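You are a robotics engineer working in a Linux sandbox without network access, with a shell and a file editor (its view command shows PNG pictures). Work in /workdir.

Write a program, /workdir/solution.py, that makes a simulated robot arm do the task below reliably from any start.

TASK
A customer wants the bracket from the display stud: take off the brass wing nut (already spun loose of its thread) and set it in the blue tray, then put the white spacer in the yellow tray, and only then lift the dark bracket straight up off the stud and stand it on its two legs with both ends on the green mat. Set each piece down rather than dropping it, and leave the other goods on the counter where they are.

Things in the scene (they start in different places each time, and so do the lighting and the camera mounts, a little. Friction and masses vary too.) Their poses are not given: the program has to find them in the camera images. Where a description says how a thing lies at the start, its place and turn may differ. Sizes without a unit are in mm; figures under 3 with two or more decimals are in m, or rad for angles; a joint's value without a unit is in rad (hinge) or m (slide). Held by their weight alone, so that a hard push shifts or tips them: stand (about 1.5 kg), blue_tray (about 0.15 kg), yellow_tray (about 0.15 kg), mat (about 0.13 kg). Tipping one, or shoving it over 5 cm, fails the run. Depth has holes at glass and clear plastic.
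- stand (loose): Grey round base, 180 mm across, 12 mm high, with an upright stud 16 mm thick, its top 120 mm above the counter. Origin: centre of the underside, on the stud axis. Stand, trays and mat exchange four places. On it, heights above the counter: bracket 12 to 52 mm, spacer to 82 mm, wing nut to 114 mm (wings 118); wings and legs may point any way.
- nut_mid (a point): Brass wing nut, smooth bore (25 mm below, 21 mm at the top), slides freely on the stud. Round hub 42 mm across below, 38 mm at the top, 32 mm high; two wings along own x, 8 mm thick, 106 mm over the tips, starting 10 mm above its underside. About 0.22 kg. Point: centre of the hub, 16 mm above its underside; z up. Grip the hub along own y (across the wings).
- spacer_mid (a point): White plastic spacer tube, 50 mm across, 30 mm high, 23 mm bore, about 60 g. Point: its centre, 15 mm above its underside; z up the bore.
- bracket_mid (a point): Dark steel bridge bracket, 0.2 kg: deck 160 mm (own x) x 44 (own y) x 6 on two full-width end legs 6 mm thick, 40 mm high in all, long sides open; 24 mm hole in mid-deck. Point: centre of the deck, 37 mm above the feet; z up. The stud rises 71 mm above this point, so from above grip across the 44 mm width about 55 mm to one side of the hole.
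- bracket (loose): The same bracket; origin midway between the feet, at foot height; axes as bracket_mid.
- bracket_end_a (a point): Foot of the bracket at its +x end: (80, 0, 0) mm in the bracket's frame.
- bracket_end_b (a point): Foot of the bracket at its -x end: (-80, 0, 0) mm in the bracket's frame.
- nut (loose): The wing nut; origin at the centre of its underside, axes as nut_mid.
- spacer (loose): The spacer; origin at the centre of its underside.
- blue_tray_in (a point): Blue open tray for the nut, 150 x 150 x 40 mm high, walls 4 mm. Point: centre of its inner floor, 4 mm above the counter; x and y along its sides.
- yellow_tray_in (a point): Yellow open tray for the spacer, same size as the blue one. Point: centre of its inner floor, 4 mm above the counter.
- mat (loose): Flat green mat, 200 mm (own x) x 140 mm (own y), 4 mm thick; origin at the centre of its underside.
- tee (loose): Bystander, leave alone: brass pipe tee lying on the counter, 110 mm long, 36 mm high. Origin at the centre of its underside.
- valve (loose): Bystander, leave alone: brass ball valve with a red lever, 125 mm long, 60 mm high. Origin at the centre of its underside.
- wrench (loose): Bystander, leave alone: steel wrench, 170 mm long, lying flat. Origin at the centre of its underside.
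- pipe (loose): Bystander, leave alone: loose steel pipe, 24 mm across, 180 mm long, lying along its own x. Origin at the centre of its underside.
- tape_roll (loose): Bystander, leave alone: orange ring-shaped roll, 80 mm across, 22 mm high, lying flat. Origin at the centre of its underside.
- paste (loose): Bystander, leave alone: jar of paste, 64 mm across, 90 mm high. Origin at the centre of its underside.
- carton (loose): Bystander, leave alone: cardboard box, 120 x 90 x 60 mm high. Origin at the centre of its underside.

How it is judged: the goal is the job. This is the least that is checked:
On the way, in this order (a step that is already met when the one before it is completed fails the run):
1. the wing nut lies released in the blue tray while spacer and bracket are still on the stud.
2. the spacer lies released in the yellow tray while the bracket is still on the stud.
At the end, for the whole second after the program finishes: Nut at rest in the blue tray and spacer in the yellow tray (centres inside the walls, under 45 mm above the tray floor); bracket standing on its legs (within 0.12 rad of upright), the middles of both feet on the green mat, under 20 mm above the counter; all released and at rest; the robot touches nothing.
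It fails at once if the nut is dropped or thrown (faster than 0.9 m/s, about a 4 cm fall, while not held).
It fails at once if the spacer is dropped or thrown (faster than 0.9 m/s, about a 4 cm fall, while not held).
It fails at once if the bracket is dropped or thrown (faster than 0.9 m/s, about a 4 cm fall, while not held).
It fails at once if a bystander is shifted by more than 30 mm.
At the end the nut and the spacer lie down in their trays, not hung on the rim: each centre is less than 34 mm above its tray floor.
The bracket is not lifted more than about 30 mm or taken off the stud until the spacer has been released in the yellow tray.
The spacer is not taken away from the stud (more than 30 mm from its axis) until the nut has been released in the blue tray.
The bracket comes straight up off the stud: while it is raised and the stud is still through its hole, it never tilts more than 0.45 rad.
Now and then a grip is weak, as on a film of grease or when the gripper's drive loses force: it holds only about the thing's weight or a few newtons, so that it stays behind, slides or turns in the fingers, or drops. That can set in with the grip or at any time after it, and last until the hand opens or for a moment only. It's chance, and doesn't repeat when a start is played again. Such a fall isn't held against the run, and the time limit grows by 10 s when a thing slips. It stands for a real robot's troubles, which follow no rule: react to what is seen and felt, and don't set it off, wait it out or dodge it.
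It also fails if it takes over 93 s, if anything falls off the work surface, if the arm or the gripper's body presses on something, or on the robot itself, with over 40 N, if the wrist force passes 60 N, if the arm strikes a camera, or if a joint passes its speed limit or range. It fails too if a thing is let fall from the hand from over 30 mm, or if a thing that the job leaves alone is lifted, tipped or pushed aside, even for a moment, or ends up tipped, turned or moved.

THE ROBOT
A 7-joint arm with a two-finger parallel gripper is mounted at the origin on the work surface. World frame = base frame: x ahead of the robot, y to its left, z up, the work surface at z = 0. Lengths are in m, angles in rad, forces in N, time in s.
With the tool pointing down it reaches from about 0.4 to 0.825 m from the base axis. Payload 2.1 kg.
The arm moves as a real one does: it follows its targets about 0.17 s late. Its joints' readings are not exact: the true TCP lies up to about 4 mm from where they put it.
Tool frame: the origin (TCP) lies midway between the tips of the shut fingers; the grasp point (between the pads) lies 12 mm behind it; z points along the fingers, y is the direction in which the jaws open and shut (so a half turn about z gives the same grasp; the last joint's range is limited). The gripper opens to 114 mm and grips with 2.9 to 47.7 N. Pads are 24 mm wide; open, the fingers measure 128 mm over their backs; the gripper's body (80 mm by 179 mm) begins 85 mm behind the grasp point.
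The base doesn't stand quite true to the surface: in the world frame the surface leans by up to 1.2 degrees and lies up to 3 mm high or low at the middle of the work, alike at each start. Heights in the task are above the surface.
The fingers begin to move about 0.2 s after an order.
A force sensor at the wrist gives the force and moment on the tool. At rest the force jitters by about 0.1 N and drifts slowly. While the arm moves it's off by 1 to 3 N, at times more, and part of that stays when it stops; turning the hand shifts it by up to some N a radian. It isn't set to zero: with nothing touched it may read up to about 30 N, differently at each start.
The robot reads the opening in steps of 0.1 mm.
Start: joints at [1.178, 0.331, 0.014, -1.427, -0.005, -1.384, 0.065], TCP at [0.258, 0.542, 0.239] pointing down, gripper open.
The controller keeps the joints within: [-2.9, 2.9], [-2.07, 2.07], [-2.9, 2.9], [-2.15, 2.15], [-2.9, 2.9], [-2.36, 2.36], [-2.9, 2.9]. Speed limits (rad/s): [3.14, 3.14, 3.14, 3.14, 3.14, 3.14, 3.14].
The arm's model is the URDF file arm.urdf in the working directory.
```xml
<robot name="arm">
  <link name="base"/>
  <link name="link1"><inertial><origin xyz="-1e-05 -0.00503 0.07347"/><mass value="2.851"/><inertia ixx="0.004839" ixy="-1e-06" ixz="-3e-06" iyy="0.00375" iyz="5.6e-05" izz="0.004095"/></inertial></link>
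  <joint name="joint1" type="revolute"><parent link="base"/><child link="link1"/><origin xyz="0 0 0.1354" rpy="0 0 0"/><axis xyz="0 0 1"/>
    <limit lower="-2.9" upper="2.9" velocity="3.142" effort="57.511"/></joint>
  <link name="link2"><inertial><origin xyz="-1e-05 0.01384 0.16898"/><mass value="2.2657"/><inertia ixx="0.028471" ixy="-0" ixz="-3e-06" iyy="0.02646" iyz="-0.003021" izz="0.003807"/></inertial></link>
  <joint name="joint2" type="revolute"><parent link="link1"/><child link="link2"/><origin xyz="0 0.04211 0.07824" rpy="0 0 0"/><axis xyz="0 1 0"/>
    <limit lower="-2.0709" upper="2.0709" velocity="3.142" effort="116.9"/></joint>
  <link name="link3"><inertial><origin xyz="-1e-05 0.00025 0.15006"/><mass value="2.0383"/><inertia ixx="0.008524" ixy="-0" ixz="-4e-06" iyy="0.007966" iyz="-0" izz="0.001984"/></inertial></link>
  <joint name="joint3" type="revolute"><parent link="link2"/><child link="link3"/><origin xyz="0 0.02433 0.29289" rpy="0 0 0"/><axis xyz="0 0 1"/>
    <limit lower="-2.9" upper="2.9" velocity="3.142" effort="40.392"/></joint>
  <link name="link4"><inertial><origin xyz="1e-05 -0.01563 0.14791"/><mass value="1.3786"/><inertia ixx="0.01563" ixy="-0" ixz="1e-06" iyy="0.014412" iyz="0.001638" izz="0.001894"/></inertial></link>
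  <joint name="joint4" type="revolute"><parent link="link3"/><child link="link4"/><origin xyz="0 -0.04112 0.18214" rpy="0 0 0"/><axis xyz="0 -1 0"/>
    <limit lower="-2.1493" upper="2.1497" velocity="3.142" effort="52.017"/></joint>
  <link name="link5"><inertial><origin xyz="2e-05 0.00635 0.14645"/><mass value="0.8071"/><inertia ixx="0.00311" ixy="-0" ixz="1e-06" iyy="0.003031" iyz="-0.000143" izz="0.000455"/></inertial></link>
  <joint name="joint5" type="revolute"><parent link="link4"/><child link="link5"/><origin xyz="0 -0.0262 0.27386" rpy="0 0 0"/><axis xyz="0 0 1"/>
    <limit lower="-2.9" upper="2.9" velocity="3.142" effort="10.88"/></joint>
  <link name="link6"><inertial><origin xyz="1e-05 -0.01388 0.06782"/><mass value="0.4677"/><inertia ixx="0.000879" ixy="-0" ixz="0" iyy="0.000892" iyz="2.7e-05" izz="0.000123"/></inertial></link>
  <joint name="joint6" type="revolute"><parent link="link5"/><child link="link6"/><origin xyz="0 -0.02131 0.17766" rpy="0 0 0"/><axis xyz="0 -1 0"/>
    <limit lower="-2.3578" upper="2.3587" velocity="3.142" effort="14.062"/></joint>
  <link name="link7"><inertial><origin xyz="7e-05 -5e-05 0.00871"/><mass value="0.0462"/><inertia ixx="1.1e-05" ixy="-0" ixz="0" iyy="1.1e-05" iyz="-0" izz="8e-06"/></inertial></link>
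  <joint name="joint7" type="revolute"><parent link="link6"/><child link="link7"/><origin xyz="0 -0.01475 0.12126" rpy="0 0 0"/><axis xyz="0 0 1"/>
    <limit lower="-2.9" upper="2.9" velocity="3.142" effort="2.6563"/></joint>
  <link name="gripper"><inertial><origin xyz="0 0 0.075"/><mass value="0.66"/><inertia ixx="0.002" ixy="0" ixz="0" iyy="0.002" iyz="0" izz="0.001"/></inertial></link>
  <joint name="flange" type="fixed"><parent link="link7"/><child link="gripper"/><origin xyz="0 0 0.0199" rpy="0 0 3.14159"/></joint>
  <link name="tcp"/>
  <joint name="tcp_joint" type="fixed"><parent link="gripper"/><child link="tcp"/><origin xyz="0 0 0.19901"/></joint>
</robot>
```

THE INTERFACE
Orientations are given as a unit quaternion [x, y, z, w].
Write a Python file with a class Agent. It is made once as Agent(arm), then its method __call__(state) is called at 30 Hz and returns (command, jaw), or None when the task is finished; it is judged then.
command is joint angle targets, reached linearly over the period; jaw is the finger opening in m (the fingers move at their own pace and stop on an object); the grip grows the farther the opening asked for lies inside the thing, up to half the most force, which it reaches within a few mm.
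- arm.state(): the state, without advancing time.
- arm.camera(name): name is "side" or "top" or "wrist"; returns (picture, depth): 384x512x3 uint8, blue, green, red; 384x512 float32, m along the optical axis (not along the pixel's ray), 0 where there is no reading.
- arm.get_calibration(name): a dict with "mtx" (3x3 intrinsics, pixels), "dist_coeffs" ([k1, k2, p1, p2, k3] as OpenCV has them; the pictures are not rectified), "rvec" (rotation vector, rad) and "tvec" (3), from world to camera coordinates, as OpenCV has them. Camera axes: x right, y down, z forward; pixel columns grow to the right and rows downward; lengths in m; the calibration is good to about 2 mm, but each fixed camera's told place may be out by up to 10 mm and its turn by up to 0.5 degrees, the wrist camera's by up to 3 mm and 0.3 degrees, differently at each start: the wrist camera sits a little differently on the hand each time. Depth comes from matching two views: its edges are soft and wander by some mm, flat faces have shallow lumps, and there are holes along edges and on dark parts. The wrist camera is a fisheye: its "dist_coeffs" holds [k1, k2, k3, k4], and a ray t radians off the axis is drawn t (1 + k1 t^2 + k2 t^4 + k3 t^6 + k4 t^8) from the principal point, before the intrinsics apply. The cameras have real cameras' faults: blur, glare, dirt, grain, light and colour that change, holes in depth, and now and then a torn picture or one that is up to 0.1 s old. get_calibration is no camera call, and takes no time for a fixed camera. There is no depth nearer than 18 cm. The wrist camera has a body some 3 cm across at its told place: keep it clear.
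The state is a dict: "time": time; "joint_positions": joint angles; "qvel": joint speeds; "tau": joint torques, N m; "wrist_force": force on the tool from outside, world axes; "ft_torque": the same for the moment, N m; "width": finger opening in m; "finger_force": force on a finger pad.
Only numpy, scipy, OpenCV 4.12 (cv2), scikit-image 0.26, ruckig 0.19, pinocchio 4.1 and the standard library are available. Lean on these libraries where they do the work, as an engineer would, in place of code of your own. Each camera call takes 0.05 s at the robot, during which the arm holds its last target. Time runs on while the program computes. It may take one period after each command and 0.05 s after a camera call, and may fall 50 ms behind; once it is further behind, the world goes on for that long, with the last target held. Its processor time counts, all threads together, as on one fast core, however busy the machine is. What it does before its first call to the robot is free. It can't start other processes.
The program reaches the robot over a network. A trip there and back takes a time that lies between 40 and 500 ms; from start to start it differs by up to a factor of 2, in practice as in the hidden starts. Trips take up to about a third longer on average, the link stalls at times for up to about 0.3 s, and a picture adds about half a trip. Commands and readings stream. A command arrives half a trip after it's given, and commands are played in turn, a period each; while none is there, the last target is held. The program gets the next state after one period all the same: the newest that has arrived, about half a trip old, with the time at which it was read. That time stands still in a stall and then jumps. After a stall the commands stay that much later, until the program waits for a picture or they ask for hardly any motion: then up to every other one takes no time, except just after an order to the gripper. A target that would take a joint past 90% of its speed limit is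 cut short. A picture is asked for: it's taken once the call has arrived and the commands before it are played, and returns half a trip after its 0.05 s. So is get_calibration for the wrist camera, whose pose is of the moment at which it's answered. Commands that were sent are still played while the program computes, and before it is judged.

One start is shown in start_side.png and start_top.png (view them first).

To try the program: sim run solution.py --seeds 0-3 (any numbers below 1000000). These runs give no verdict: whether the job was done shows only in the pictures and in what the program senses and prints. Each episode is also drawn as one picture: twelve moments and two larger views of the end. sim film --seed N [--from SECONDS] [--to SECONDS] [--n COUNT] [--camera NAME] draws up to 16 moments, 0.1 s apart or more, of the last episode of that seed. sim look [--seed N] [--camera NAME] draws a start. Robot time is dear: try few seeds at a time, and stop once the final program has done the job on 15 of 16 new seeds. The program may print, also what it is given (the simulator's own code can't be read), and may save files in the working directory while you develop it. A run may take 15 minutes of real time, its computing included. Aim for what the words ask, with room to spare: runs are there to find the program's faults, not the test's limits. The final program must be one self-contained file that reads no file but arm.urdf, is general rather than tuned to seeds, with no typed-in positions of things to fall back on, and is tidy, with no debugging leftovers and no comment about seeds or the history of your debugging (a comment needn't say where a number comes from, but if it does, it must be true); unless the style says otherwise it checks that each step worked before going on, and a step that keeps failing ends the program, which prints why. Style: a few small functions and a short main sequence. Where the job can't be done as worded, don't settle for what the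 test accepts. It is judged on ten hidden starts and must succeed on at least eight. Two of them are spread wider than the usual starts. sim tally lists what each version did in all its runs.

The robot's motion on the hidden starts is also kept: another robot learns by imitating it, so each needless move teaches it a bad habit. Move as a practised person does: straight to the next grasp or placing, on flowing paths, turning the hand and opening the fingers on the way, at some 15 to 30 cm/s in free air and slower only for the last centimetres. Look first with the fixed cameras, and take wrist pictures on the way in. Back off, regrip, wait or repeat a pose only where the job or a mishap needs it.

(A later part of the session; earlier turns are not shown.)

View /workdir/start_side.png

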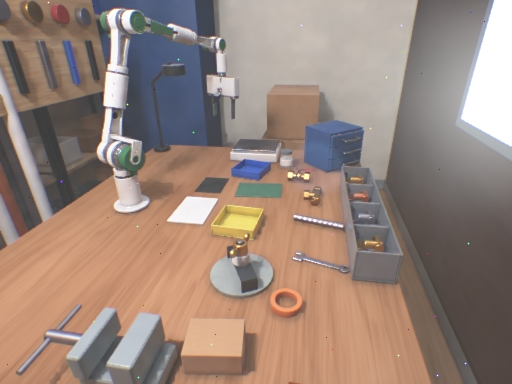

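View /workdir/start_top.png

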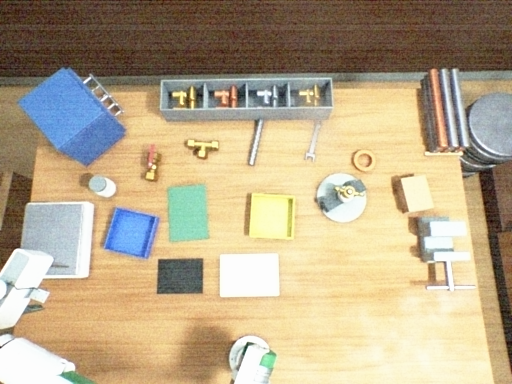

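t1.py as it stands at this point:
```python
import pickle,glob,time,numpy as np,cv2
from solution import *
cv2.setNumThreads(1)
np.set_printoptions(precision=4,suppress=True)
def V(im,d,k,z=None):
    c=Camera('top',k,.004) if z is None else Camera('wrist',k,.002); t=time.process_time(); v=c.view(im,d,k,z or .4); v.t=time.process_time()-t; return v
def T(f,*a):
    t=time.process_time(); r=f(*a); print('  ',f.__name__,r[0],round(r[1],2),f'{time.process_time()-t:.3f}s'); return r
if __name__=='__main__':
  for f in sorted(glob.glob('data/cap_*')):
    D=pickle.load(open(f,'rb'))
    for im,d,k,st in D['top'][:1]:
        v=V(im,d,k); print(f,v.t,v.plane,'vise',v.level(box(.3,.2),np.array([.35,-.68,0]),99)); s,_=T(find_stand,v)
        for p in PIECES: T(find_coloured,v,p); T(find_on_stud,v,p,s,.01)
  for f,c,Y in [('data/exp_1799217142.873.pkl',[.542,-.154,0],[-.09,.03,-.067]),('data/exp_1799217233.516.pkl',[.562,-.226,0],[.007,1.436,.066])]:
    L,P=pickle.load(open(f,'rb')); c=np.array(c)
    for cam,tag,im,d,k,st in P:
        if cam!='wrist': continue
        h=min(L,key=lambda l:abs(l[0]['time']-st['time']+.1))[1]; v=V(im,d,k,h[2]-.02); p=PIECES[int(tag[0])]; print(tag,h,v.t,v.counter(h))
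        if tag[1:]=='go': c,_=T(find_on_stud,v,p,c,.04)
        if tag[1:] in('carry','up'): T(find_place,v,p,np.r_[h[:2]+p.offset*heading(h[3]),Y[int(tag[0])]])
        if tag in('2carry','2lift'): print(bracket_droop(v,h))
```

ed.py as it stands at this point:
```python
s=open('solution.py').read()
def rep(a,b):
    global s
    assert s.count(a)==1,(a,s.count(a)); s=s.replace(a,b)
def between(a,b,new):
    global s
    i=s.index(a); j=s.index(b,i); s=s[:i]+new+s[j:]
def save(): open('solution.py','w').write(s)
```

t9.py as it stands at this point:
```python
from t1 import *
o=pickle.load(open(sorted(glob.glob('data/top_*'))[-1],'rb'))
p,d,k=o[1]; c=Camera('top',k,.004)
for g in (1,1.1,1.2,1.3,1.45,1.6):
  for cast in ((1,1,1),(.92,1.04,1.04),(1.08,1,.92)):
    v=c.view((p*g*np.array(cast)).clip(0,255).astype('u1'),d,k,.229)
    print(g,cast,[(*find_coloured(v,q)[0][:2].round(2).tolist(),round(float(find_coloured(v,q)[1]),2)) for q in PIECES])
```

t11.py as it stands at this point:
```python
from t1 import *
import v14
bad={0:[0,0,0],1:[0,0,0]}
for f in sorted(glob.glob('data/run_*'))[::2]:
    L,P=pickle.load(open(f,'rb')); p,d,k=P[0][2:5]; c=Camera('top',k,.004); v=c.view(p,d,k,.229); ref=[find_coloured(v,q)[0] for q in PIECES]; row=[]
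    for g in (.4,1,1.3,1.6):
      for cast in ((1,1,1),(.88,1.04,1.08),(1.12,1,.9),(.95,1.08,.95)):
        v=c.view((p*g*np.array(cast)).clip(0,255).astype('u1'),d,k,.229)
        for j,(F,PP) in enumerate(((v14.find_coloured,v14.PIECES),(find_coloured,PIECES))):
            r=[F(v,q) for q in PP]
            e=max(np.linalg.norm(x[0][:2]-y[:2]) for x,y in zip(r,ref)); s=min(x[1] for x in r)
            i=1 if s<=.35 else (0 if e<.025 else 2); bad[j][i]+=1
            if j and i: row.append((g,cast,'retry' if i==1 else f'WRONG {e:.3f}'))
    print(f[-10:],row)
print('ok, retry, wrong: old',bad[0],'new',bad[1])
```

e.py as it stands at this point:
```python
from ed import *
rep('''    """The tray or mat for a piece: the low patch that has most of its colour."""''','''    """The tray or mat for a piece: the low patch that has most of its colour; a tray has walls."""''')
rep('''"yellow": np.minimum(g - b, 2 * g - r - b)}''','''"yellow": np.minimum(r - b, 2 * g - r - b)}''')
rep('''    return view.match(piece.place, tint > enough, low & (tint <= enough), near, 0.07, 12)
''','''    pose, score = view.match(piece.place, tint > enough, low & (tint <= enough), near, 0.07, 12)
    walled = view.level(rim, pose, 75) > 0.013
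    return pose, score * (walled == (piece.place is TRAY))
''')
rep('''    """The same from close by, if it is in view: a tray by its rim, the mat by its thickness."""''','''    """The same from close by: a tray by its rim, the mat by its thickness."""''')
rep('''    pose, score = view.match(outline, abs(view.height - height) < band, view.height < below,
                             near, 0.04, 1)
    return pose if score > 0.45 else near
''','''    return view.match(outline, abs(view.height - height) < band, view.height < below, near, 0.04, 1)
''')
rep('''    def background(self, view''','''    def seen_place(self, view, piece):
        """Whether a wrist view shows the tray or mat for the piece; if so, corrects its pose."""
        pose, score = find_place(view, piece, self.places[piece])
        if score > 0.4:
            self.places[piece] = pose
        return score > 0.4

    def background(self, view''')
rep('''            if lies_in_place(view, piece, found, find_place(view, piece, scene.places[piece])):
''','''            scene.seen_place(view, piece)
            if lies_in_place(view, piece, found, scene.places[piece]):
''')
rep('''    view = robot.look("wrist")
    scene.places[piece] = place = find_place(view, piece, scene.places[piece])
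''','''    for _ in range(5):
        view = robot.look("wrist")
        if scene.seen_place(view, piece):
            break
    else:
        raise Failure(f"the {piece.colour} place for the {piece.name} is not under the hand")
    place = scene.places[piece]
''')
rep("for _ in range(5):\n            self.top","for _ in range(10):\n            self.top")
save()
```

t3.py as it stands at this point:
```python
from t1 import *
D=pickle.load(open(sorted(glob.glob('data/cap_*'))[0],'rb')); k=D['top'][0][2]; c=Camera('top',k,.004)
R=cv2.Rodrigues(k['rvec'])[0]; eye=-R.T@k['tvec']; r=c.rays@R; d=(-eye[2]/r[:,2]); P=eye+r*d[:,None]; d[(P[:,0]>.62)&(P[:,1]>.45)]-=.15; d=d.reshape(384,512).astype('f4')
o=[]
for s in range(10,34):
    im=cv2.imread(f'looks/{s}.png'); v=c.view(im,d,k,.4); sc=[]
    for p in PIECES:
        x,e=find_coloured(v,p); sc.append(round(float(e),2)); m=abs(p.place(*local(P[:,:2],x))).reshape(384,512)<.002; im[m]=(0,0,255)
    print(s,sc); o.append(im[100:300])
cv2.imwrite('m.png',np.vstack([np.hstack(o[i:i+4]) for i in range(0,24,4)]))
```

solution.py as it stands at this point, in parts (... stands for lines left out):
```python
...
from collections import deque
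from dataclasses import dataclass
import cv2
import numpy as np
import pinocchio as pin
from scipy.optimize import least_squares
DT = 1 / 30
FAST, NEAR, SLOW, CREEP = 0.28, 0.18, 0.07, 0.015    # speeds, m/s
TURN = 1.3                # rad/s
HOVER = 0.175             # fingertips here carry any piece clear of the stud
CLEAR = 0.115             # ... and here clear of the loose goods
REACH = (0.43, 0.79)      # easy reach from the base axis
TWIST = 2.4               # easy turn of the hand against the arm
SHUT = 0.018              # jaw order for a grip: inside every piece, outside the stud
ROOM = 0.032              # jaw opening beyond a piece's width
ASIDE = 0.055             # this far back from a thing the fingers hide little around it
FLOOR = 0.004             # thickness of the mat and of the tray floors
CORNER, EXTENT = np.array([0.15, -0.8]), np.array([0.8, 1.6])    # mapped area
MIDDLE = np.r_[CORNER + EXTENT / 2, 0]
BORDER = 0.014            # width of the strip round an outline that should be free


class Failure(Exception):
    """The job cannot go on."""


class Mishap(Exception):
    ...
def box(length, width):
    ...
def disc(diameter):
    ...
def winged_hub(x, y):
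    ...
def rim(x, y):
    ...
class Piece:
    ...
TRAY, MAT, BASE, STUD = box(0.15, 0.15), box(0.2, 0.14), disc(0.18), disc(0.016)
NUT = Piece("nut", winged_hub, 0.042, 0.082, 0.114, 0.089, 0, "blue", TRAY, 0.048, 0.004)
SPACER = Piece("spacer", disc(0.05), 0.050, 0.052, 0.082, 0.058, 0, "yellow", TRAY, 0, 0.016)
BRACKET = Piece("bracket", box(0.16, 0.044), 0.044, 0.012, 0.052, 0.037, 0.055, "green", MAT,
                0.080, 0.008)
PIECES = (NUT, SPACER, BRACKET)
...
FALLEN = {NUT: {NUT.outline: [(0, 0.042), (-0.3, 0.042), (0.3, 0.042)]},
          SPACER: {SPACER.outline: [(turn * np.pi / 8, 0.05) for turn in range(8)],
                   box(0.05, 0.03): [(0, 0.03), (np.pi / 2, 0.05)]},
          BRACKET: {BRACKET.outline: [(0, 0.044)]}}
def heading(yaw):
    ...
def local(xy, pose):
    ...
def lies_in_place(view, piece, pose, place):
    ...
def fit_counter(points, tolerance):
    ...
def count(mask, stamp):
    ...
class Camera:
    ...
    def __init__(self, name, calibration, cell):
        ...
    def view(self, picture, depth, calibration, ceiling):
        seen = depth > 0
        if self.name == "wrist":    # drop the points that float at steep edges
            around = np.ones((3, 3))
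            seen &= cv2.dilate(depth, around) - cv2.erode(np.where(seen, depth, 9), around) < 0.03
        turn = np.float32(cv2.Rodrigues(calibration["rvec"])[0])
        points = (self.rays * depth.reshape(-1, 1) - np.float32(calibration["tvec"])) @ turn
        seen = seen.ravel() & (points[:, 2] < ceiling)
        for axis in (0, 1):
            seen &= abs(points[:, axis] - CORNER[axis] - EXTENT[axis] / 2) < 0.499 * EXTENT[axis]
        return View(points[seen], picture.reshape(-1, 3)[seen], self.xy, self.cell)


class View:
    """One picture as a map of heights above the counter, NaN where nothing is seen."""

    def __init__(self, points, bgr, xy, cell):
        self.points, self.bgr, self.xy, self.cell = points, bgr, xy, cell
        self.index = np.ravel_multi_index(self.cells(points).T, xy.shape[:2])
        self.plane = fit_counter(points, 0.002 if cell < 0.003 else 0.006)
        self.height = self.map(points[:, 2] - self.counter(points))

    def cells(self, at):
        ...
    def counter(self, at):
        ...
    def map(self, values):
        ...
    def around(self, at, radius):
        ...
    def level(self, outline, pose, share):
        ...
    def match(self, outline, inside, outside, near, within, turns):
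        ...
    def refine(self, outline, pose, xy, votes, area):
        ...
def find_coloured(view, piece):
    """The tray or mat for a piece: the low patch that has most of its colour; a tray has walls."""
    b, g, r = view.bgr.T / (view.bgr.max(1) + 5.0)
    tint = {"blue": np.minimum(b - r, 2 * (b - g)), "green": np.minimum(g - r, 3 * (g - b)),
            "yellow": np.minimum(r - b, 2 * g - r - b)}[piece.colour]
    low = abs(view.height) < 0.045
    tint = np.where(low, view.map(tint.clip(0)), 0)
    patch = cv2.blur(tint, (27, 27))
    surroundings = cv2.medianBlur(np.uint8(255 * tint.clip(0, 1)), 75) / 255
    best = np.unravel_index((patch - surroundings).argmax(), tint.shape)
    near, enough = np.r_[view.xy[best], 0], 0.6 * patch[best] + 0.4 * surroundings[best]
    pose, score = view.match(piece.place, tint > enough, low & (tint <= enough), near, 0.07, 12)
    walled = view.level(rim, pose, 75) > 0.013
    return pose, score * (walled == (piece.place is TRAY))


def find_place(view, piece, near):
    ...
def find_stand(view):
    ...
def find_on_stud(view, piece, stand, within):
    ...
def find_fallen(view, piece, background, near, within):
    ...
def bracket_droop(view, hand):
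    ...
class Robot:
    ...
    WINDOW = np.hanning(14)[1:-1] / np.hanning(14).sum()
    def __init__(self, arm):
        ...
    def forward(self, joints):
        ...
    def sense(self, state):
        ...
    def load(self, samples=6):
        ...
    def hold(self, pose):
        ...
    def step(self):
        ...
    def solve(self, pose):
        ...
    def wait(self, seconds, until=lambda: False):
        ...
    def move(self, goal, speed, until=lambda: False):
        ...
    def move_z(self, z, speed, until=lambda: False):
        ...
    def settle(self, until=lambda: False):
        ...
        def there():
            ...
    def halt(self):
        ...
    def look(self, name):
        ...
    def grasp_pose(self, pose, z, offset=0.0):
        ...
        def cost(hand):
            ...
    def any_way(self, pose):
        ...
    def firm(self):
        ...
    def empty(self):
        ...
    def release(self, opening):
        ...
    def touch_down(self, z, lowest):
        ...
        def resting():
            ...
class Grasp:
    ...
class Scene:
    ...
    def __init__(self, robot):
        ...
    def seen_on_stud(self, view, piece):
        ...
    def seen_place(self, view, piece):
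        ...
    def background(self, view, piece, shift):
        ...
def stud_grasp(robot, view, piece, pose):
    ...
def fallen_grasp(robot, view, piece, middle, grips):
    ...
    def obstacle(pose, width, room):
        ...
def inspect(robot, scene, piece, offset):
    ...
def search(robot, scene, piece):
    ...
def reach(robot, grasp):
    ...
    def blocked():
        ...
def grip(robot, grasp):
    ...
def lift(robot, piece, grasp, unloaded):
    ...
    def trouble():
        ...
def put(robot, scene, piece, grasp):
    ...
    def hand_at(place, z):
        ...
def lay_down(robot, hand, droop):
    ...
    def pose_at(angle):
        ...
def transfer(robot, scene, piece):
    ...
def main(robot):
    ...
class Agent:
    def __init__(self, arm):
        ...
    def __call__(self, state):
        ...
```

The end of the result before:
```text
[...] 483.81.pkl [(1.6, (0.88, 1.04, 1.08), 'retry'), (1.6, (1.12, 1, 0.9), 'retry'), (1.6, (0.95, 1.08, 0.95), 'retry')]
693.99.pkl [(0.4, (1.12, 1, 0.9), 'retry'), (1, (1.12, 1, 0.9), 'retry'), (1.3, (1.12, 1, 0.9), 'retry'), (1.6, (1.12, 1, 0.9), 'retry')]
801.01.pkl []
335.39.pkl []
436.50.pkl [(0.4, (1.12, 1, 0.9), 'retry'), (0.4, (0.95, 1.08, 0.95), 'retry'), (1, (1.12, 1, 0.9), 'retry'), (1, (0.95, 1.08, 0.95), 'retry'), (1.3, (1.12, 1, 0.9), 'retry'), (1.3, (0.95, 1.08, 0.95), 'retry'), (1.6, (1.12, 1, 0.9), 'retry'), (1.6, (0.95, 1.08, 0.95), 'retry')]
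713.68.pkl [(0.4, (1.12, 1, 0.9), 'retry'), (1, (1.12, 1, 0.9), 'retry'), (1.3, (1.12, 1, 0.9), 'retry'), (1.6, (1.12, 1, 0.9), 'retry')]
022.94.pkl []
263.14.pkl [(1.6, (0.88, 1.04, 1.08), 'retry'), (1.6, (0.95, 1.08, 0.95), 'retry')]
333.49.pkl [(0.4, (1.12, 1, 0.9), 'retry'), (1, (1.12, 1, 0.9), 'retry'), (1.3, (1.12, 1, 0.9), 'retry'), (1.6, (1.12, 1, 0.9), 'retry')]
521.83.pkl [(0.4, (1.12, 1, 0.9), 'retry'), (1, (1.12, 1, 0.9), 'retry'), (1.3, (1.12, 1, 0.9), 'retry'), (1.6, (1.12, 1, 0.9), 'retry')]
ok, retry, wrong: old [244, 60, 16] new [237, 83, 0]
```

```bash
cd /workdir && cat > t12.py <<'E'
from t1 import *
o=[]
for f in sorted(glob.glob('data/run_*'))[::4]:
    L,P=pickle.load(open(f,'rb')); p,d,k=P[0][2:5]; c=Camera('top',k,.004); v=c.view(p,d,k,.229); ref=[find_coloured(v,q)[0] for q in PIECES]
    b,g,r=v.bgr.T.astype(float); print(f[-10:],'median',np.median(v.bgr,0),[np.median(v.bgr[box(.1,.1)(*local(v.points[:,:2],x))<0],0) for x in ref])
    for cast in ((1,1,1),(.88,1.04,1.08),(1.12,1,.9),(.95,1.08,.95)):
        im=(p*np.array(cast)).clip(0,255).astype('u1'); v=c.view(im,d,k,.229); r=[find_coloured(v,q) for q in PIECES]
        print('   ',cast,[(round(1000*np.linalg.norm(x[0][:2]-y[:2])),round(float(x[1]),2)) for x,y in zip(r,ref)])
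        if min(x[1] for x in r)<.35: o.append(im)
cv2.imwrite('m.png',np.hstack(o[:3]))
E
python t12.py
```

```text
477.81.pkl median [119. 145. 159.] [array([237., 145.,  94.]), array([127., 223., 224.]), array([140., 156., 107.])]
    (1, 1, 1) [(0, 0.96), (0, 0.85), (0, 0.83)]
    (0.88, 1.04, 1.08) [(1, 0.95), (1, 0.85), (0, 0.79)]
    (1.12, 1, 0.9) [(1, 0.87), (3, 0.6), (646, 0.0)]
    (0.95, 1.08, 0.95) [(0, 0.96), (316, 0.0), (1, 0.94)]
597.21.pkl median [ 70.  89. 109.] [array([200., 134., 108.]), array([110., 193., 190.]), array([84., 99., 63.])]
    (1, 1, 1) [(0, 0.99), (0, 0.88), (0, 0.76)]
    (0.88, 1.04, 1.08) [(0, 0.94), (1, 0.91), (1, 0.75)]
    (1.12, 1, 0.9) [(1, 0.9), (2, 0.57), (1, 0.95)]
    (0.95, 1.08, 0.95) [(0, 0.99), (451, 0.13), (1, 0.87)]
767.73.pkl median [101. 119. 136.] [array([219., 130.,  91.]), array([108., 203., 209.]), array([133., 146.,  94.])]
    (1, 1, 1) [(0, 0.98), (0, 0.79), (0, 0.87)]
    (0.88, 1.04, 1.08) [(2, 0.96), (1, 0.81), (1, 0.76)]
    (1.12, 1, 0.9) [(1, 0.9), (4, 0.53), (634, 0.0)]
    (0.95, 1.08, 0.95) [(0, 0.98), (769, 0.0), (0, 0.92)]
556.98.pkl median [ 85. 110. 149.] [array([155.,  86.,  60.]), array([ 98., 194., 224.]), array([110.5, 133. ,  95. ])]
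    (1, 1, 1) [(0, 0.93), (0, 0.91), (0, 0.7)]
    (0.88, 1.04, 1.08) [(2, 0.89), (1, 0.96), (1, 0.66)]
    (1.12, 1, 0.9) [(1, 0.96), (2, 0.94), (3, 0.93)]
    (0.95, 1.08, 0.95) [(0, 0.93), (1, 0.97), (3, 0.83)]
112.91.pkl median [53. 67. 87.] [array([117.,  57.,  36.]), array([ 53., 117., 132.]), array([55., 66., 44.])]
    (1, 1, 1) [(0, 0.95), (0, 0.93), (0, 0.73)]
    (0.88, 1.04, 1.08) [(2, 0.91), (0, 0.96), (1, 0.72)]
    (1.12, 1, 0.9) [(2, 0.97), (1, 0.93), (0, 0.93)]
    (0.95, 1.08, 0.95) [(0, 0.95), (1, 0.92), (0, 0.83)]
483.81.pkl median [ 99. 124. 156.] [array([217., 122.,  83.]), array([125., 242., 248.]), array([130., 152., 106.])]
    (1, 1, 1) [(0, 0.98), (0, 0.95), (0, 0.76)]
    (0.88, 1.04, 1.08) [(1, 0.92), (1, 0.99), (0, 0.72)]
    (1.12, 1, 0.9) [(2, 0.92), (1, 0.71), (1, 0.94)]
    (0.95, 1.08, 0.95) [(0, 0.98), (2, 0.7), (0, 0.86)]
801.01.pkl median [ 84. 110. 150.] [array([218., 122.,  89.]), array([ 91., 183., 199.]), array([114. , 137. ,  92.5])]
    (1, 1, 1) [(0, 0.94), (0, 0.93), (0, 0.72)]
    (0.88, 1.04, 1.08) [(1, 0.87), (1, 0.91), (1, 0.69)]
    (1.12, 1, 0.9) [(1, 0.97), (1, 0.77), (2, 0.95)]
    (0.95, 1.08, 0.95) [(0, 0.94), (2, 0.69), (1, 0.81)]
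436.50.pkl median [ 93. 105. 120.] [array([185.,  88.,  54.]), array([126., 222., 207.]), array([104., 108.,  66.])]
    (1, 1, 1) [(0, 0.97), (0, 0.66), (0, 0.99)]
    (0.88, 1.04, 1.08) [(0, 0.95), (1, 0.7), (1, 0.78)]
    (1.12, 1, 0.9) [(1, 0.95), (3, 0.49), (658, 0.0)]
    (0.95, 1.08, 0.95) [(0, 0.97), (509, 0.0), (0, 0.92)]
022.94.pkl median [61. 79. 92.] [array([131.,  76.,  52.]), array([ 61., 137., 139.]), array([67., 78., 49.])]
    (1, 1, 1) [(0, 0.97), (0, 0.89), (0, 0.78)]
    (0.88, 1.04, 1.08) [(1, 0.92), (0, 0.91), (0, 0.75)]
    (1.12, 1, 0.9) [(0, 0.97), (3, 0.62), (1, 0.95)]
    (0.95, 1.08, 0.95) [(0, 0.97), (3, 0.58), (1, 0.87)]
333.49.pkl median [ 87. 107. 137.] [array([190.,  97.,  63.]), array([ 91., 185., 205.]), array([108., 119.,  82.])]
    (1, 1, 1) [(0, 0.95), (0, 0.94), (0, 0.74)]
    (0.88, 1.04, 1.08) [(1, 0.89), (1, 0.89), (0, 0.68)]
    (1.12, 1, 0.9) [(1, 0.97), (0, 0.83), (0, -0.62)]
    (0.95, 1.08, 0.95) [(0, 0.95), (3, 0.73), (1, 0.79)]
```

```bash
cd /workdir && cat > e.py <<'E'
from ed import *
rep('''    """The tray or mat for a piece: the low patch that has most of its colour; a tray has walls."""
    b, g, r = view.bgr.T / (view.bgr.max(1) + 5.0)
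''','''    """The tray or mat for a piece: the low patch with most of its colour; a tray has walls."""
    bgr = view.bgr * WOOD / (np.median(view.bgr[::23], axis=0) + 1)    # undo the light's colour
    b, g, r = bgr.T / (bgr.max(1) + 5)
''')
rep('''BORDER = 0.014 ''','''WOOD = np.array([85, 110, 140])    # the counter's blue, green and red in white light
BORDER = 0.014 ''')
save()
E
python e.py; python t9.py; python t11.py; cat > t13.py <<'E'
from t1 import *
S=[]
for f in sorted(glob.glob('data/run_*')):
    L,P=pickle.load(open(f,'rb')); v=V(*P[0][2:5]); S.append([find_coloured(v,p)[1] for p in PIECES])
print(np.min(S,0),np.median(S,0))
E
python t13.py; sed 's/x,e=find_coloured(v,p)/v.level=lambda *a,p=p:.03*(p.place is TRAY); x,e=find_coloured(v,p)/' t3.py > t3b.py; python t3b.py | tr '\n' ' '
```

```text
1 (1, 1, 1) [(0.53, -0.24, 0.9), (0.64, 0.1, 0.95), (0.37, 0.45, 0.68)]
1 (0.92, 1.04, 1.04) [(0.53, -0.24, 0.9), (0.64, 0.1, 0.92), (0.37, 0.45, 0.68)]
1 (1.08, 1, 0.92) [(0.53, -0.24, 0.9), (0.64, 0.1, 0.96), (0.37, 0.45, 0.68)]
1.1 (1, 1, 1) [(0.53, -0.24, 0.91), (0.64, 0.1, 0.86), (0.37, 0.45, 0.68)]
1.1 (0.92, 1.04, 1.04) [(0.53, -0.24, 0.9), (0.64, 0.1, 0.81), (0.37, 0.45, 0.67)]
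1.1 (1.08, 1, 0.92) [(0.53, -0.24, 0.91), (0.64, 0.1, 0.91), (0.37, 0.45, 0.68)]
1.2 (1, 1, 1) [(0.53, -0.24, 0.92), (0.64, 0.1, 0.73), (0.37, 0.45, 0.68)]
1.2 (0.92, 1.04, 1.04) [(0.53, -0.24, 0.9), (0.67, 0.13, 0.0), (0.37, 0.45, 0.68)]
1.2 (1.08, 1, 0.92) [(0.53, -0.23, 0.93), (0.64, 0.1, 0.82), (0.37, 0.45, 0.68)]
1.3 (1, 1, 1) [(0.53, -0.23, 0.93), (0.67, 0.16, 0.0), (0.37, 0.45, 0.68)]
1.3 (0.92, 1.04, 1.04) [(0.53, -0.24, 0.91), (0.67, 0.15, 0.0), (0.37, 0.45, 0.67)]
1.3 (1.08, 1, 0.92) [(0.53, -0.23, 0.94), (0.64, 0.1, 0.7), (0.37, 0.45, 0.68)]
1.45 (1, 1, 1) [(0.53, -0.23, 0.94), (0.66, -0.13, 0.0), (0.37, 0.45, 0.66)]
1.45 (0.92, 1.04, 1.04) [(0.53, -0.24, 0.91), (0.7, -0.14, 0.0), (0.37, 0.45, 0.63)]
1.45 (1.08, 1, 0.92) [(0.53, -0.23, 0.78), (0.67, 0.19, 0.0), (0.37, 0.45, 0.68)]
1.6 (1, 1, 1) [(0.53, -0.24, 0.68), (0.55, -0.42, 0.0), (0.37, 0.45, 0.57)]
1.6 (0.92, 1.04, 1.04) [(0.53, -0.24, 0.88), (0.55, -0.42, 0.0), (0.37, 0.45, 0.53)]
1.6 (1.08, 1, 0.92) [(0.53, -0.23, 0.19), (0.55, -0.42, 0.0), (0.37, 0.45, 0.65)]
477.81.pkl [(1.3, (1.12, 1, 0.9), 'retry'), (1.3, (0.95, 1.08, 0.95), 'retry'), (1.6, (1, 1, 1), 'retry'), (1.6, (0.88, 1.04, 1.08), 'retry'), (1.6, (1.12, 1, 0.9), 'retry'), (1.6, (0.95, 1.08, 0.95), 'retry')]
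500.94.pkl [(1, (0.88, 1.04, 1.08), 'retry'), (1, (1.12, 1, 0.9), 'retry'), (1, (0.95, 1.08, 0.95), 'retry'), (1.3, (1, 1, 1), 'retry'), (1.3, (0.88, 1.04, 1.08), 'retry'), (1.3, (1.12, 1, 0.9), 'retry'), (1.3, (0.95, 1.08, 0.95), 'retry'), (1.6, (1, 1, 1), 'retry'), (1.6, (0.88, 1.04, 1.08), 'retry'), (1.6, (1.12, 1, 0.9), 'retry'), (1.6, (0.95, 1.08, 0.95), 'retry')]
597.21.pkl [(1.6, (0.95, 1.08, 0.95), 'retry')]
605.37.pkl []
767.73.pkl [(1.6, (1.12, 1, 0.9), 'retry'), (1.6, (0.95, 1.08, 0.95), 'retry')]
487.87.pkl [(1.6, (1, 1, 1), 'retry'), (1.6, (0.88, 1.04, 1.08), 'retry'), (1.6, (1.12, 1, 0.9), 'retry'), (1.6, (0.95, 1.08, 0.95), 'retry')]
556.98.pkl []
922.91.pkl []
112.91.pkl []
466.52.pkl [(1.3, (1, 1, 1), 'retry'), (1.3, (0.88, 1.04, 1.08), 'retry'), (1.3, (1.12, 1, 0.9), 'retry'), (1.3, (0.95, 1.08, 0.95), 'retry'), (1.6, (1, 1, 1), 'retry'), (1.6, (0.88, 1.04, 1.08), 'retry'), (1.6, (1.12, 1, 0.9), 'retry'), (1.6, (0.95, 1.08, 0.95), 'retry')]
483.81.pkl [(1.6, (0.88, 1.04, 1.08), 'retry'), (1.6, (1.12, 1, 0.9), 'retry'), (1.6, (0.95, 1.08, 0.95), 'retry')]
693.99.pkl []
801.01.pkl []
335.39.pkl []
436.50.pkl [(1.3, (0.95, 1.08, 0.95), 'retry'), (1.6, (1.12, 1, 0.9), 'retry'), (1.6, (0.95, 1.08, 0.95), 'retry')]
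713.68.pkl []
022.94.pkl []
263.14.pkl [(1.6, (1, 1, 1), 'retry'), (1.6, (0.88, 1.04, 1.08), 'retry'), (1.6, (0.95, 1.08, 0.95), 'retry')]
333.49.pkl []
521.83.pkl []
ok, retry, wrong: old [244, 60, 16] new [279, 41, 0]
[0.4844 0.554  0.6516] [0.9496 0.9261 0.734 ]
10 [0.97, 0.72, 0.68] 11 [0.9, 0.87, 0.59] 12 [0.92, 0.88, 0.75] 13 [0.61, 0.95, 0.69] 14 [0.94, 0.79, 0.65] 15 [0.72, 0.82, 0.73] 16 [0.94, 0.85, 0.7] 17 [0.96, 0.87, 0.76] 18 [0.98, 0.99, 0.73] 19 [0.91, 0.97, 0.67] 20 [0.94, 0.95, 0.78] 21 [0.98, 0.98, 0.87] 22 [0.98, 0.97, 0.74] 23 [0.84, 0.95, 0.78] 24 [0.98, 0.77, 0.74] 25 [0.91, 0.89, 0.63] 26 [0.98, 0.92, 0.71] 27 [0.95, 0.97, 0.71] 28 [0.98, 0.92, 0.67] 29 [0.99, 0.57, 0.75] 30 [0.95, 0.91, 0.75] 31 [0.96, 0.93, 0.69] 32 [0.97, 0.97, 0.74] 33 [0.99, 0.85, 0.85]
```

```bash
cd /workdir && cat > t14.py <<'E'
from t1 import *
def wall(x,y): return abs(box(.146,.146)(x,y))-.007
o=[]
fs=sorted(glob.glob('data/run_*'))
src=[pickle.load(open(f,'rb'))[1][0][2:5] for f in fs]+pickle.load(open(sorted(glob.glob('data/top_*'))[-1],'rb'))
for s in src:
    v=V(*s); ref=[find_coloured(v,q)[0] for q in PIECES[:2]]
    t=time.process_time()
    W=abs(v.height-.03)<.018; F=v.height<.012; out=[]
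    for i in range(3):
        p,sc=v.match(wall,W,F,MIDDLE,1,12); W=W&(TRAY(*local(v.xy,p))>.02)
        e=[np.linalg.norm(p[:2]-r[:2]) for r in ref]; j=np.argmin(e)
        out.append((round(1000*e[j]),round(float((p[2]-ref[j][2]+np.pi/4)%(np.pi/2)-np.pi/4),2),round(float(sc),2)))
    print(out,round(time.process_time()-t,2))
    if len(o)<4: o.append(cv2.resize(cv2.applyColorMap(np.uint8(np.nan_to_num(v.height/.06).clip(0,1)*255),cv2.COLORMAP_JET),None,fx=2,fy=2))
cv2.imwrite('m.png',np.vstack([np.hstack(o[:2]),np.hstack(o[2:])]))
E
python t14.py
```

View /workdir/m.png

```text
[(6, -0.01, 0.67), (2, 0.02, 0.71), (277, 0.01, 0.3)] 0.45
[(3, 0.03, 0.66), (2, -0.02, 0.66), (881, 0.0, 0.36)] 0.43
[(4, 0.03, 0.71), (206, 0.02, 0.3), (248, 0.02, 0.2)] 0.44
[(3, 0.04, 0.8), (2, -0.01, 0.43), (207, -0.13, 0.37)] 0.43
[(4, -0.0, 0.76), (6, 0.0, 0.57), (802, -0.09, 0.39)] 0.45
[(4, -0.02, 0.75), (2, -0.01, 0.68), (338, -0.22, 0.33)] 0.44
[(1, -0.0, 0.39), (4, -0.01, 0.6), (339, 0.16, 0.33)] 0.44
[(1, -0.01, 0.54), (300, 0.11, 0.33), (2, -0.0, 0.71)] 0.43
[(4, -0.02, 0.75), (2, -0.01, 0.68), (338, -0.22, 0.33)] 0.45
[(4, -0.0, 0.76), (6, 0.0, 0.57), (802, -0.09, 0.39)] 0.44
[(4, -0.02, 0.57), (5, -0.01, 0.72), (409, -0.05, 0.32)] 0.44
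[(4, -0.02, 0.72), (552, 0.12, 0.37), (3, -0.03, 0.61)] 0.44
[(1, 0.0, 0.64), (4, 0.01, 0.61), (836, -0.01, 0.26)] 0.43
[(2, -0.03, 0.61), (4, -0.01, 0.61), (766, -0.2, 0.34)] 0.44
[(1, -0.0, 0.47), (6, 0.01, 0.5), (577, 0.02, 0.25)] 0.46
[(3, -0.02, 0.46), (636, -0.15, 0.37), (4, -0.03, 0.42)] 0.43
[(584, 0.17, 0.35), (4, 0.01, 0.52), (3, 0.02, 0.56)] 0.43
[(4, 0.02, 0.48), (5, -0.01, 0.63), (737, -0.01, 0.3)] 0.45
[(2, 0.01, 0.71), (4, 0.02, 0.55), (488, 0.05, 0.29)] 0.42
[(6, 0.01, 0.76), (374, 0.17, 0.42), (0, 0.0, 0.48)] 0.48
[(3, -0.01, 0.57), (3, -0.0, 0.59), (500, 0.06, 0.3)] 0.45
[(4, 0.01, 0.57), (246, 0.1, 0.38), (2, -0.01, 0.61)] 0.42
[(4, 0.0, 0.85), (3, 0.04, 0.56), (292, -0.04, 0.4)] 0.42
[(6, -0.01, 0.73), (2, 0.0, 0.71), (360, -0.14, 0.38)] 0.4
[(3, 0.0, 0.74), (270, -0.21, 0.3), (1, -0.0, 0.41)] 0.43
[(6, -0.0, 0.57), (3, 0.03, 0.65), (191, -0.08, 0.36)] 0.46
[(3, -0.01, 0.73), (3, -0.03, 0.47), (225, -0.17, 0.32)] 0.45
[(3, -0.02, 0.64), (3, 0.01, 0.71), (904, -0.07, 0.36)] 0.42
[(4, -0.01, 0.79), (3, 0.0, 0.58), (222, -0.19, 0.39)] 0.43
[(5, 0.02, 0.66), (1, 0.02, 0.58), (881, 0.06, 0.37)] 0.43
[(4, -0.02, 0.61), (227, 0.04, 0.38), (4, -0.01, 0.61)] 0.43
[(3, 0.0, 0.74), (299, -0.16, 0.37), (3, -0.01, 0.56)] 0.44
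[(4, 0.01, 0.76), (2, -0.0, 0.59), (447, 0.2, 0.3)] 0.42
[(1, -0.01, 0.74), (5, -0.04, 0.45), (556, -0.02, 0.29)] 0.43
[(3, -0.0, 0.83), (4, -0.0, 0.64), (333, -0.25, 0.4)] 0.43
[(1, -0.04, 0.68), (2, 0.01, 0.55), (358, 0.04, 0.33)] 0.44
[(3, 0.0, 0.72), (3, 0.0, 0.61), (352, 0.21, 0.34)] 0.44
[(5, 0.03, 0.67), (5, 0.0, 0.75), (853, 0.03, 0.36)] 0.41
[(3, -0.0, 0.68), (3, 0.01, 0.51), (354, 0.21, 0.33)] 0.41
[(4, 0.0, 0.56), (218, 0.15, 0.4), (6, 0.01, 0.6)] 0.45
[(1, 0.0, 0.68), (2, -0.03, 0.66), (622, 0.1, 0.29)] 0.46
[(1, -0.01, 0.74), (1, -0.0, 0.6), (577, 0.12, 0.19)] 0.46
[(2, 0.0, 0.74), (3, -0.01, 0.63), (577, 0.08, 0.24)] 0.44
```

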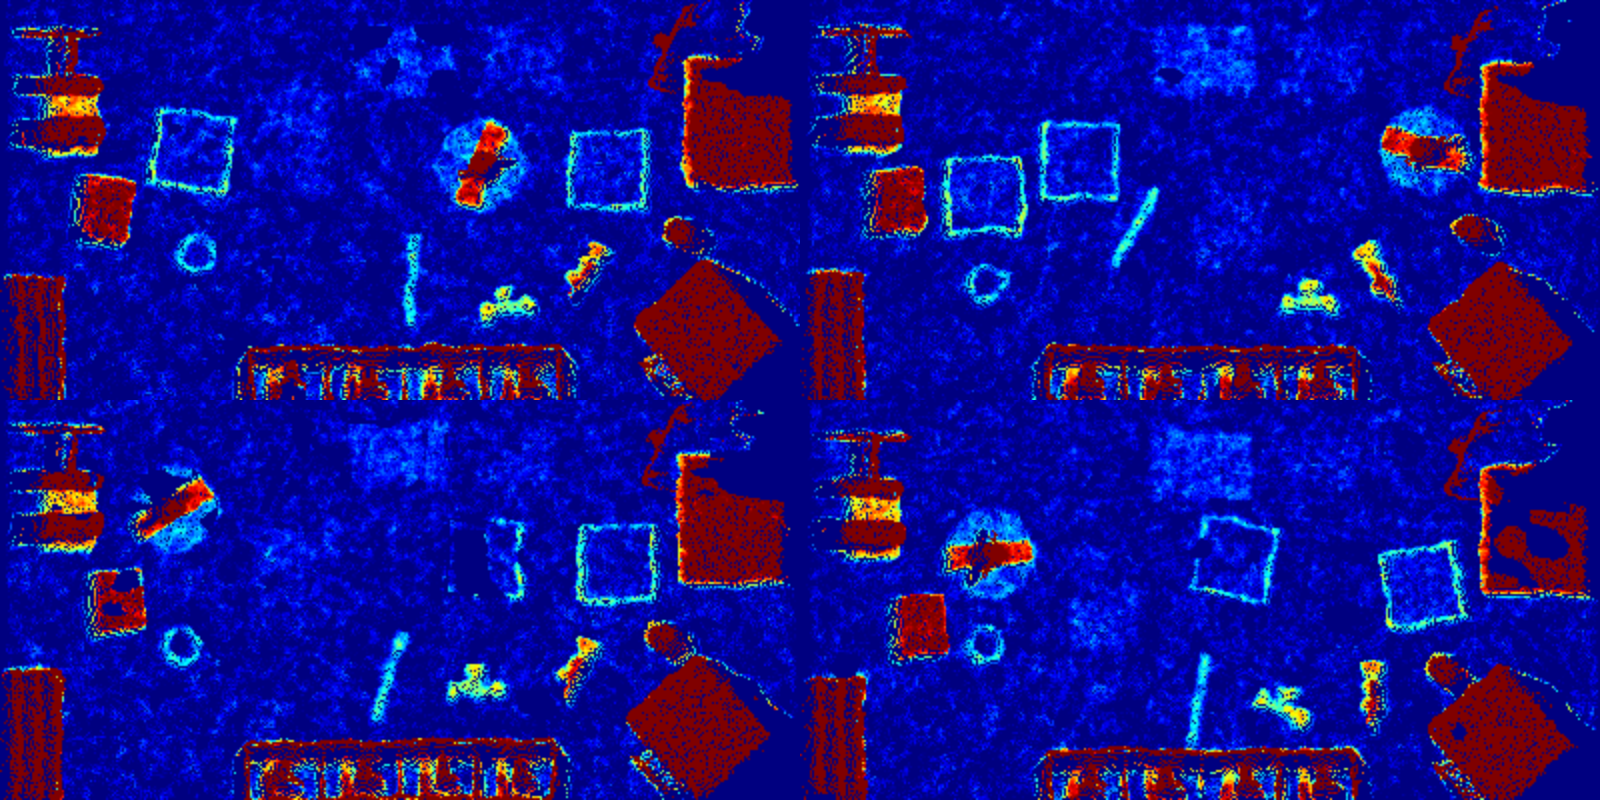

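```bash
cd /workdir && cat > t15.py <<'E'
from t1 import *
fs=sorted(glob.glob('data/run_*')); A=[]
for f in fs:
    s=pickle.load(open(f,'rb'))[1][0][2:5]; v=V(*s); r=[find_coloured(v,q) for q in PIECES]
    A.append([[1000*v.level(rim,x[0],sh) for x in r] for sh in (75,85,90)])
    if min(r[0][1],r[1][1])<.7:
        print(f,r,np.round(A[-1]))
        if '500.94' in f:
            im=s[0].copy(); im[s[1]==0]=(255,0,255); cv2.imwrite('m.png',np.hstack([s[0],im]))
print(np.min(A,0),np.max(A,0))
E
python t15.py
```

View /workdir/m.png

```text
data/run_1799218500.94.pkl [(array([ 0.4777,  0.4327, -0.0099]), np.float32(0.4843546)), (array([ 0.4635,  0.1755, -0.0568]), np.float32(0.5540215)), (array([ 0.5106, -0.2115, -0.0018]), np.float32(0.65157914))] [[28. 14.  7.]
 [30. 19.  8.]
 [31. 22.  9.]]
data/run_1799220466.52.pkl [(array([ 0.5929,  0.1766, -0.0773]), np.float32(0.93171763)), (array([ 0.4822, -0.4478,  0.2613]), np.float32(0.648773)), (array([0.4688, 0.4413, 0.0368]), np.float32(0.7824529))] [[25. 26.  6.]
 [26. 28.  8.]
 [28. 30.  8.]]
data/run_1799222522.50.pkl [(array([0.3612, 0.4416, 1.4265]), np.float32(0.61234295)), (array([0.5739, 0.2247, 0.0256]), np.float32(0.9606998)), (array([ 0.4786, -0.4621, -0.0608]), np.float32(0.78859806))] [[27. 25.  7.]
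 [29. 28.  9.]
 [31. 29.  9.]]
[[22.6725 14.4254  4.7548]
 [24.4542 18.9278  6.1464]
 [25.2604 21.708   7.2467]] [[29.3242 30.039   8.0477]
 [31.7655 31.9783  9.7859]
 [32.9578 32.8657 11.1873]]
```

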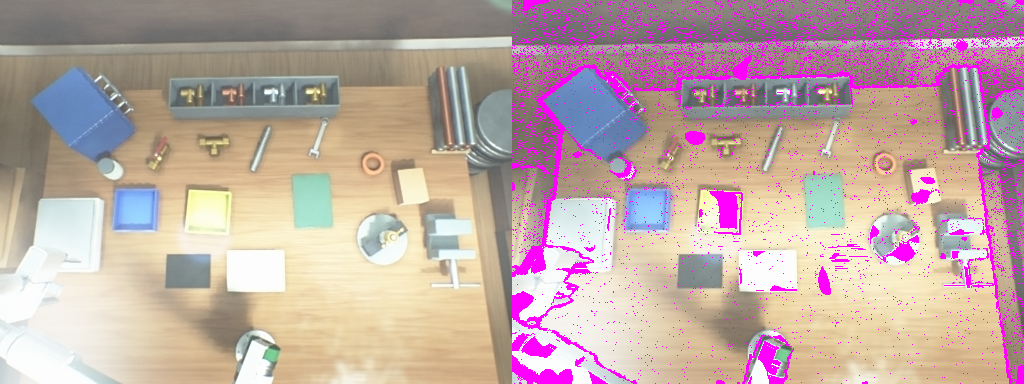

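```bash
cd /workdir && cp solution.py v15.py && cat > e.py <<'E'
from ed import *
rep('''        seen = depth > 0
''','''        seen, glare = depth > 0, (depth == 0) & (picture.max(2) > 240) & (self.name == "top")
        if glare.any():    # it leaves holes in depth, but the colour there is still of use
            nearby = cv2.blur(depth, (61, 61)) / (cv2.blur(np.float32(seen), (61, 61)) + 1e-6)
            seen, depth = seen | glare, np.where(glare, nearby, depth)
''')
rep("picture.reshape(-1, 3)[seen], self.xy, self.cell)","picture.reshape(-1, 3)[seen], glare.ravel()[seen],\n                    self.xy, self.cell)")
rep("def __init__(self, points, bgr, xy, cell):","def __init__(self, points, bgr, guessed, xy, cell):")
rep("fit_counter(points, 0.002","fit_counter(points[~guessed], 0.002")
rep("self.map(points[:, 2] - self.counter(points))","self.map(np.where(guessed, np.nan, points[:, 2] - self.counter(points)))")
rep('''    low = abs(view.height) < 0.045
''','''    low = abs(view.map(view.points[:, 2] - view.counter(view.points))) < 0.045
''')
rep("view.level(rim, pose, 75) > 0.013","view.level(rim, pose, 90) > 0.015")
save()
E
python e.py; python t15.py; python t13.py; cat > t16.py <<'E'
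from t1 import *
import v14,v15,solution
bad={m.__name__:[0,0,0] for m in (v14,v15,solution)}
for f in sorted(glob.glob('data/run_*')):
    L,P=pickle.load(open(f,'rb')); p,d,k=P[0][2:5]; v=V(p,d,k); ref=[find_coloured(v,q)[0] for q in PIECES]
    C={m:m.Camera('top',k,.004) for m in (v14,v15,solution)}
    for g in (1,1.15,1.3):
        im=(p*g).clip(0,255).astype('u1'); dd=np.where(im[...,1]>252,0,d).astype('f4')
        for m,c in C.items():
            v=c.view(im,dd,k,.229); r=[m.find_coloured(v,q) for q in m.PIECES]
            e=max(np.linalg.norm(x[0][:2]-y[:2]) for x,y in zip(r,ref)); s=min(x[1] for x in r)
            bad[m.__name__][1 if s<=.35 else (0 if e<.025 else 2)]+=1
print('ok, retry, wrong',bad)
t=time.process_time(); v=C[solution].view(p,d,k,.229); print(time.process_time()-t); [find_coloured(v,q) for q in PIECES]; print(time.process_time()-t)
L,P=pickle.load(open(f,'rb')); im,d,k=P[1][2:5]
for m in (v14,solution):
    c=m.Camera('wrist',k,.002); t=time.process_time(); c.view(im,d,k,.16); print(time.process_time()-t)
E
python t16.py
```

```text
data/run_1799218500.94.pkl [(array([ 0.4779,  0.4326, -0.0103]), np.float32(0.47817472)), (array([ 0.4751,  0.1672, -0.0371]), np.float32(0.33857214)), (array([ 0.5106, -0.2115, -0.0018]), np.float32(0.649125))] [[28. 18.  7.]
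 [30. 23.  8.]
 [31. 26.  9.]]
data/run_1799220466.52.pkl [(array([ 0.5929,  0.1766, -0.0779]), np.float32(0.93177354)), (array([ 0.4822, -0.4478,  0.2613]), np.float32(0.648773)), (array([0.4686, 0.4411, 0.0319]), np.float32(0.79247916))] [[25. 26.  6.]
 [26. 28.  8.]
 [28. 30.  8.]]
data/run_1799222522.50.pkl [(array([0.3612, 0.4415, 1.4269]), np.float32(0.60146725)), (array([0.5738, 0.2246, 0.023 ]), np.float32(0.9658509)), (array([ 0.4786, -0.4621, -0.0609]), np.float32(0.78337556))] [[27. 26.  7.]
 [29. 28.  9.]
 [31. 29.  9.]]
[[22.6725 17.856   4.7548]
 [24.4542 22.6723  6.1411]
 [25.2604 24.6479  7.2467]] [[29.3218 29.9146  8.0271]
 [31.7502 31.8923  9.7848]
 [32.9486 32.8331 11.1873]]
[0.4782 0.3386 0.6406] [0.9456 0.9233 0.7221]
ok, retry, wrong {'v14': [107, 4, 9], 'v15': [108, 12, 0], 'solution': [113, 7, 0]}
0.06862771100000487
0.596777564000007
0.10720369899999582
0.14564408600000434
```

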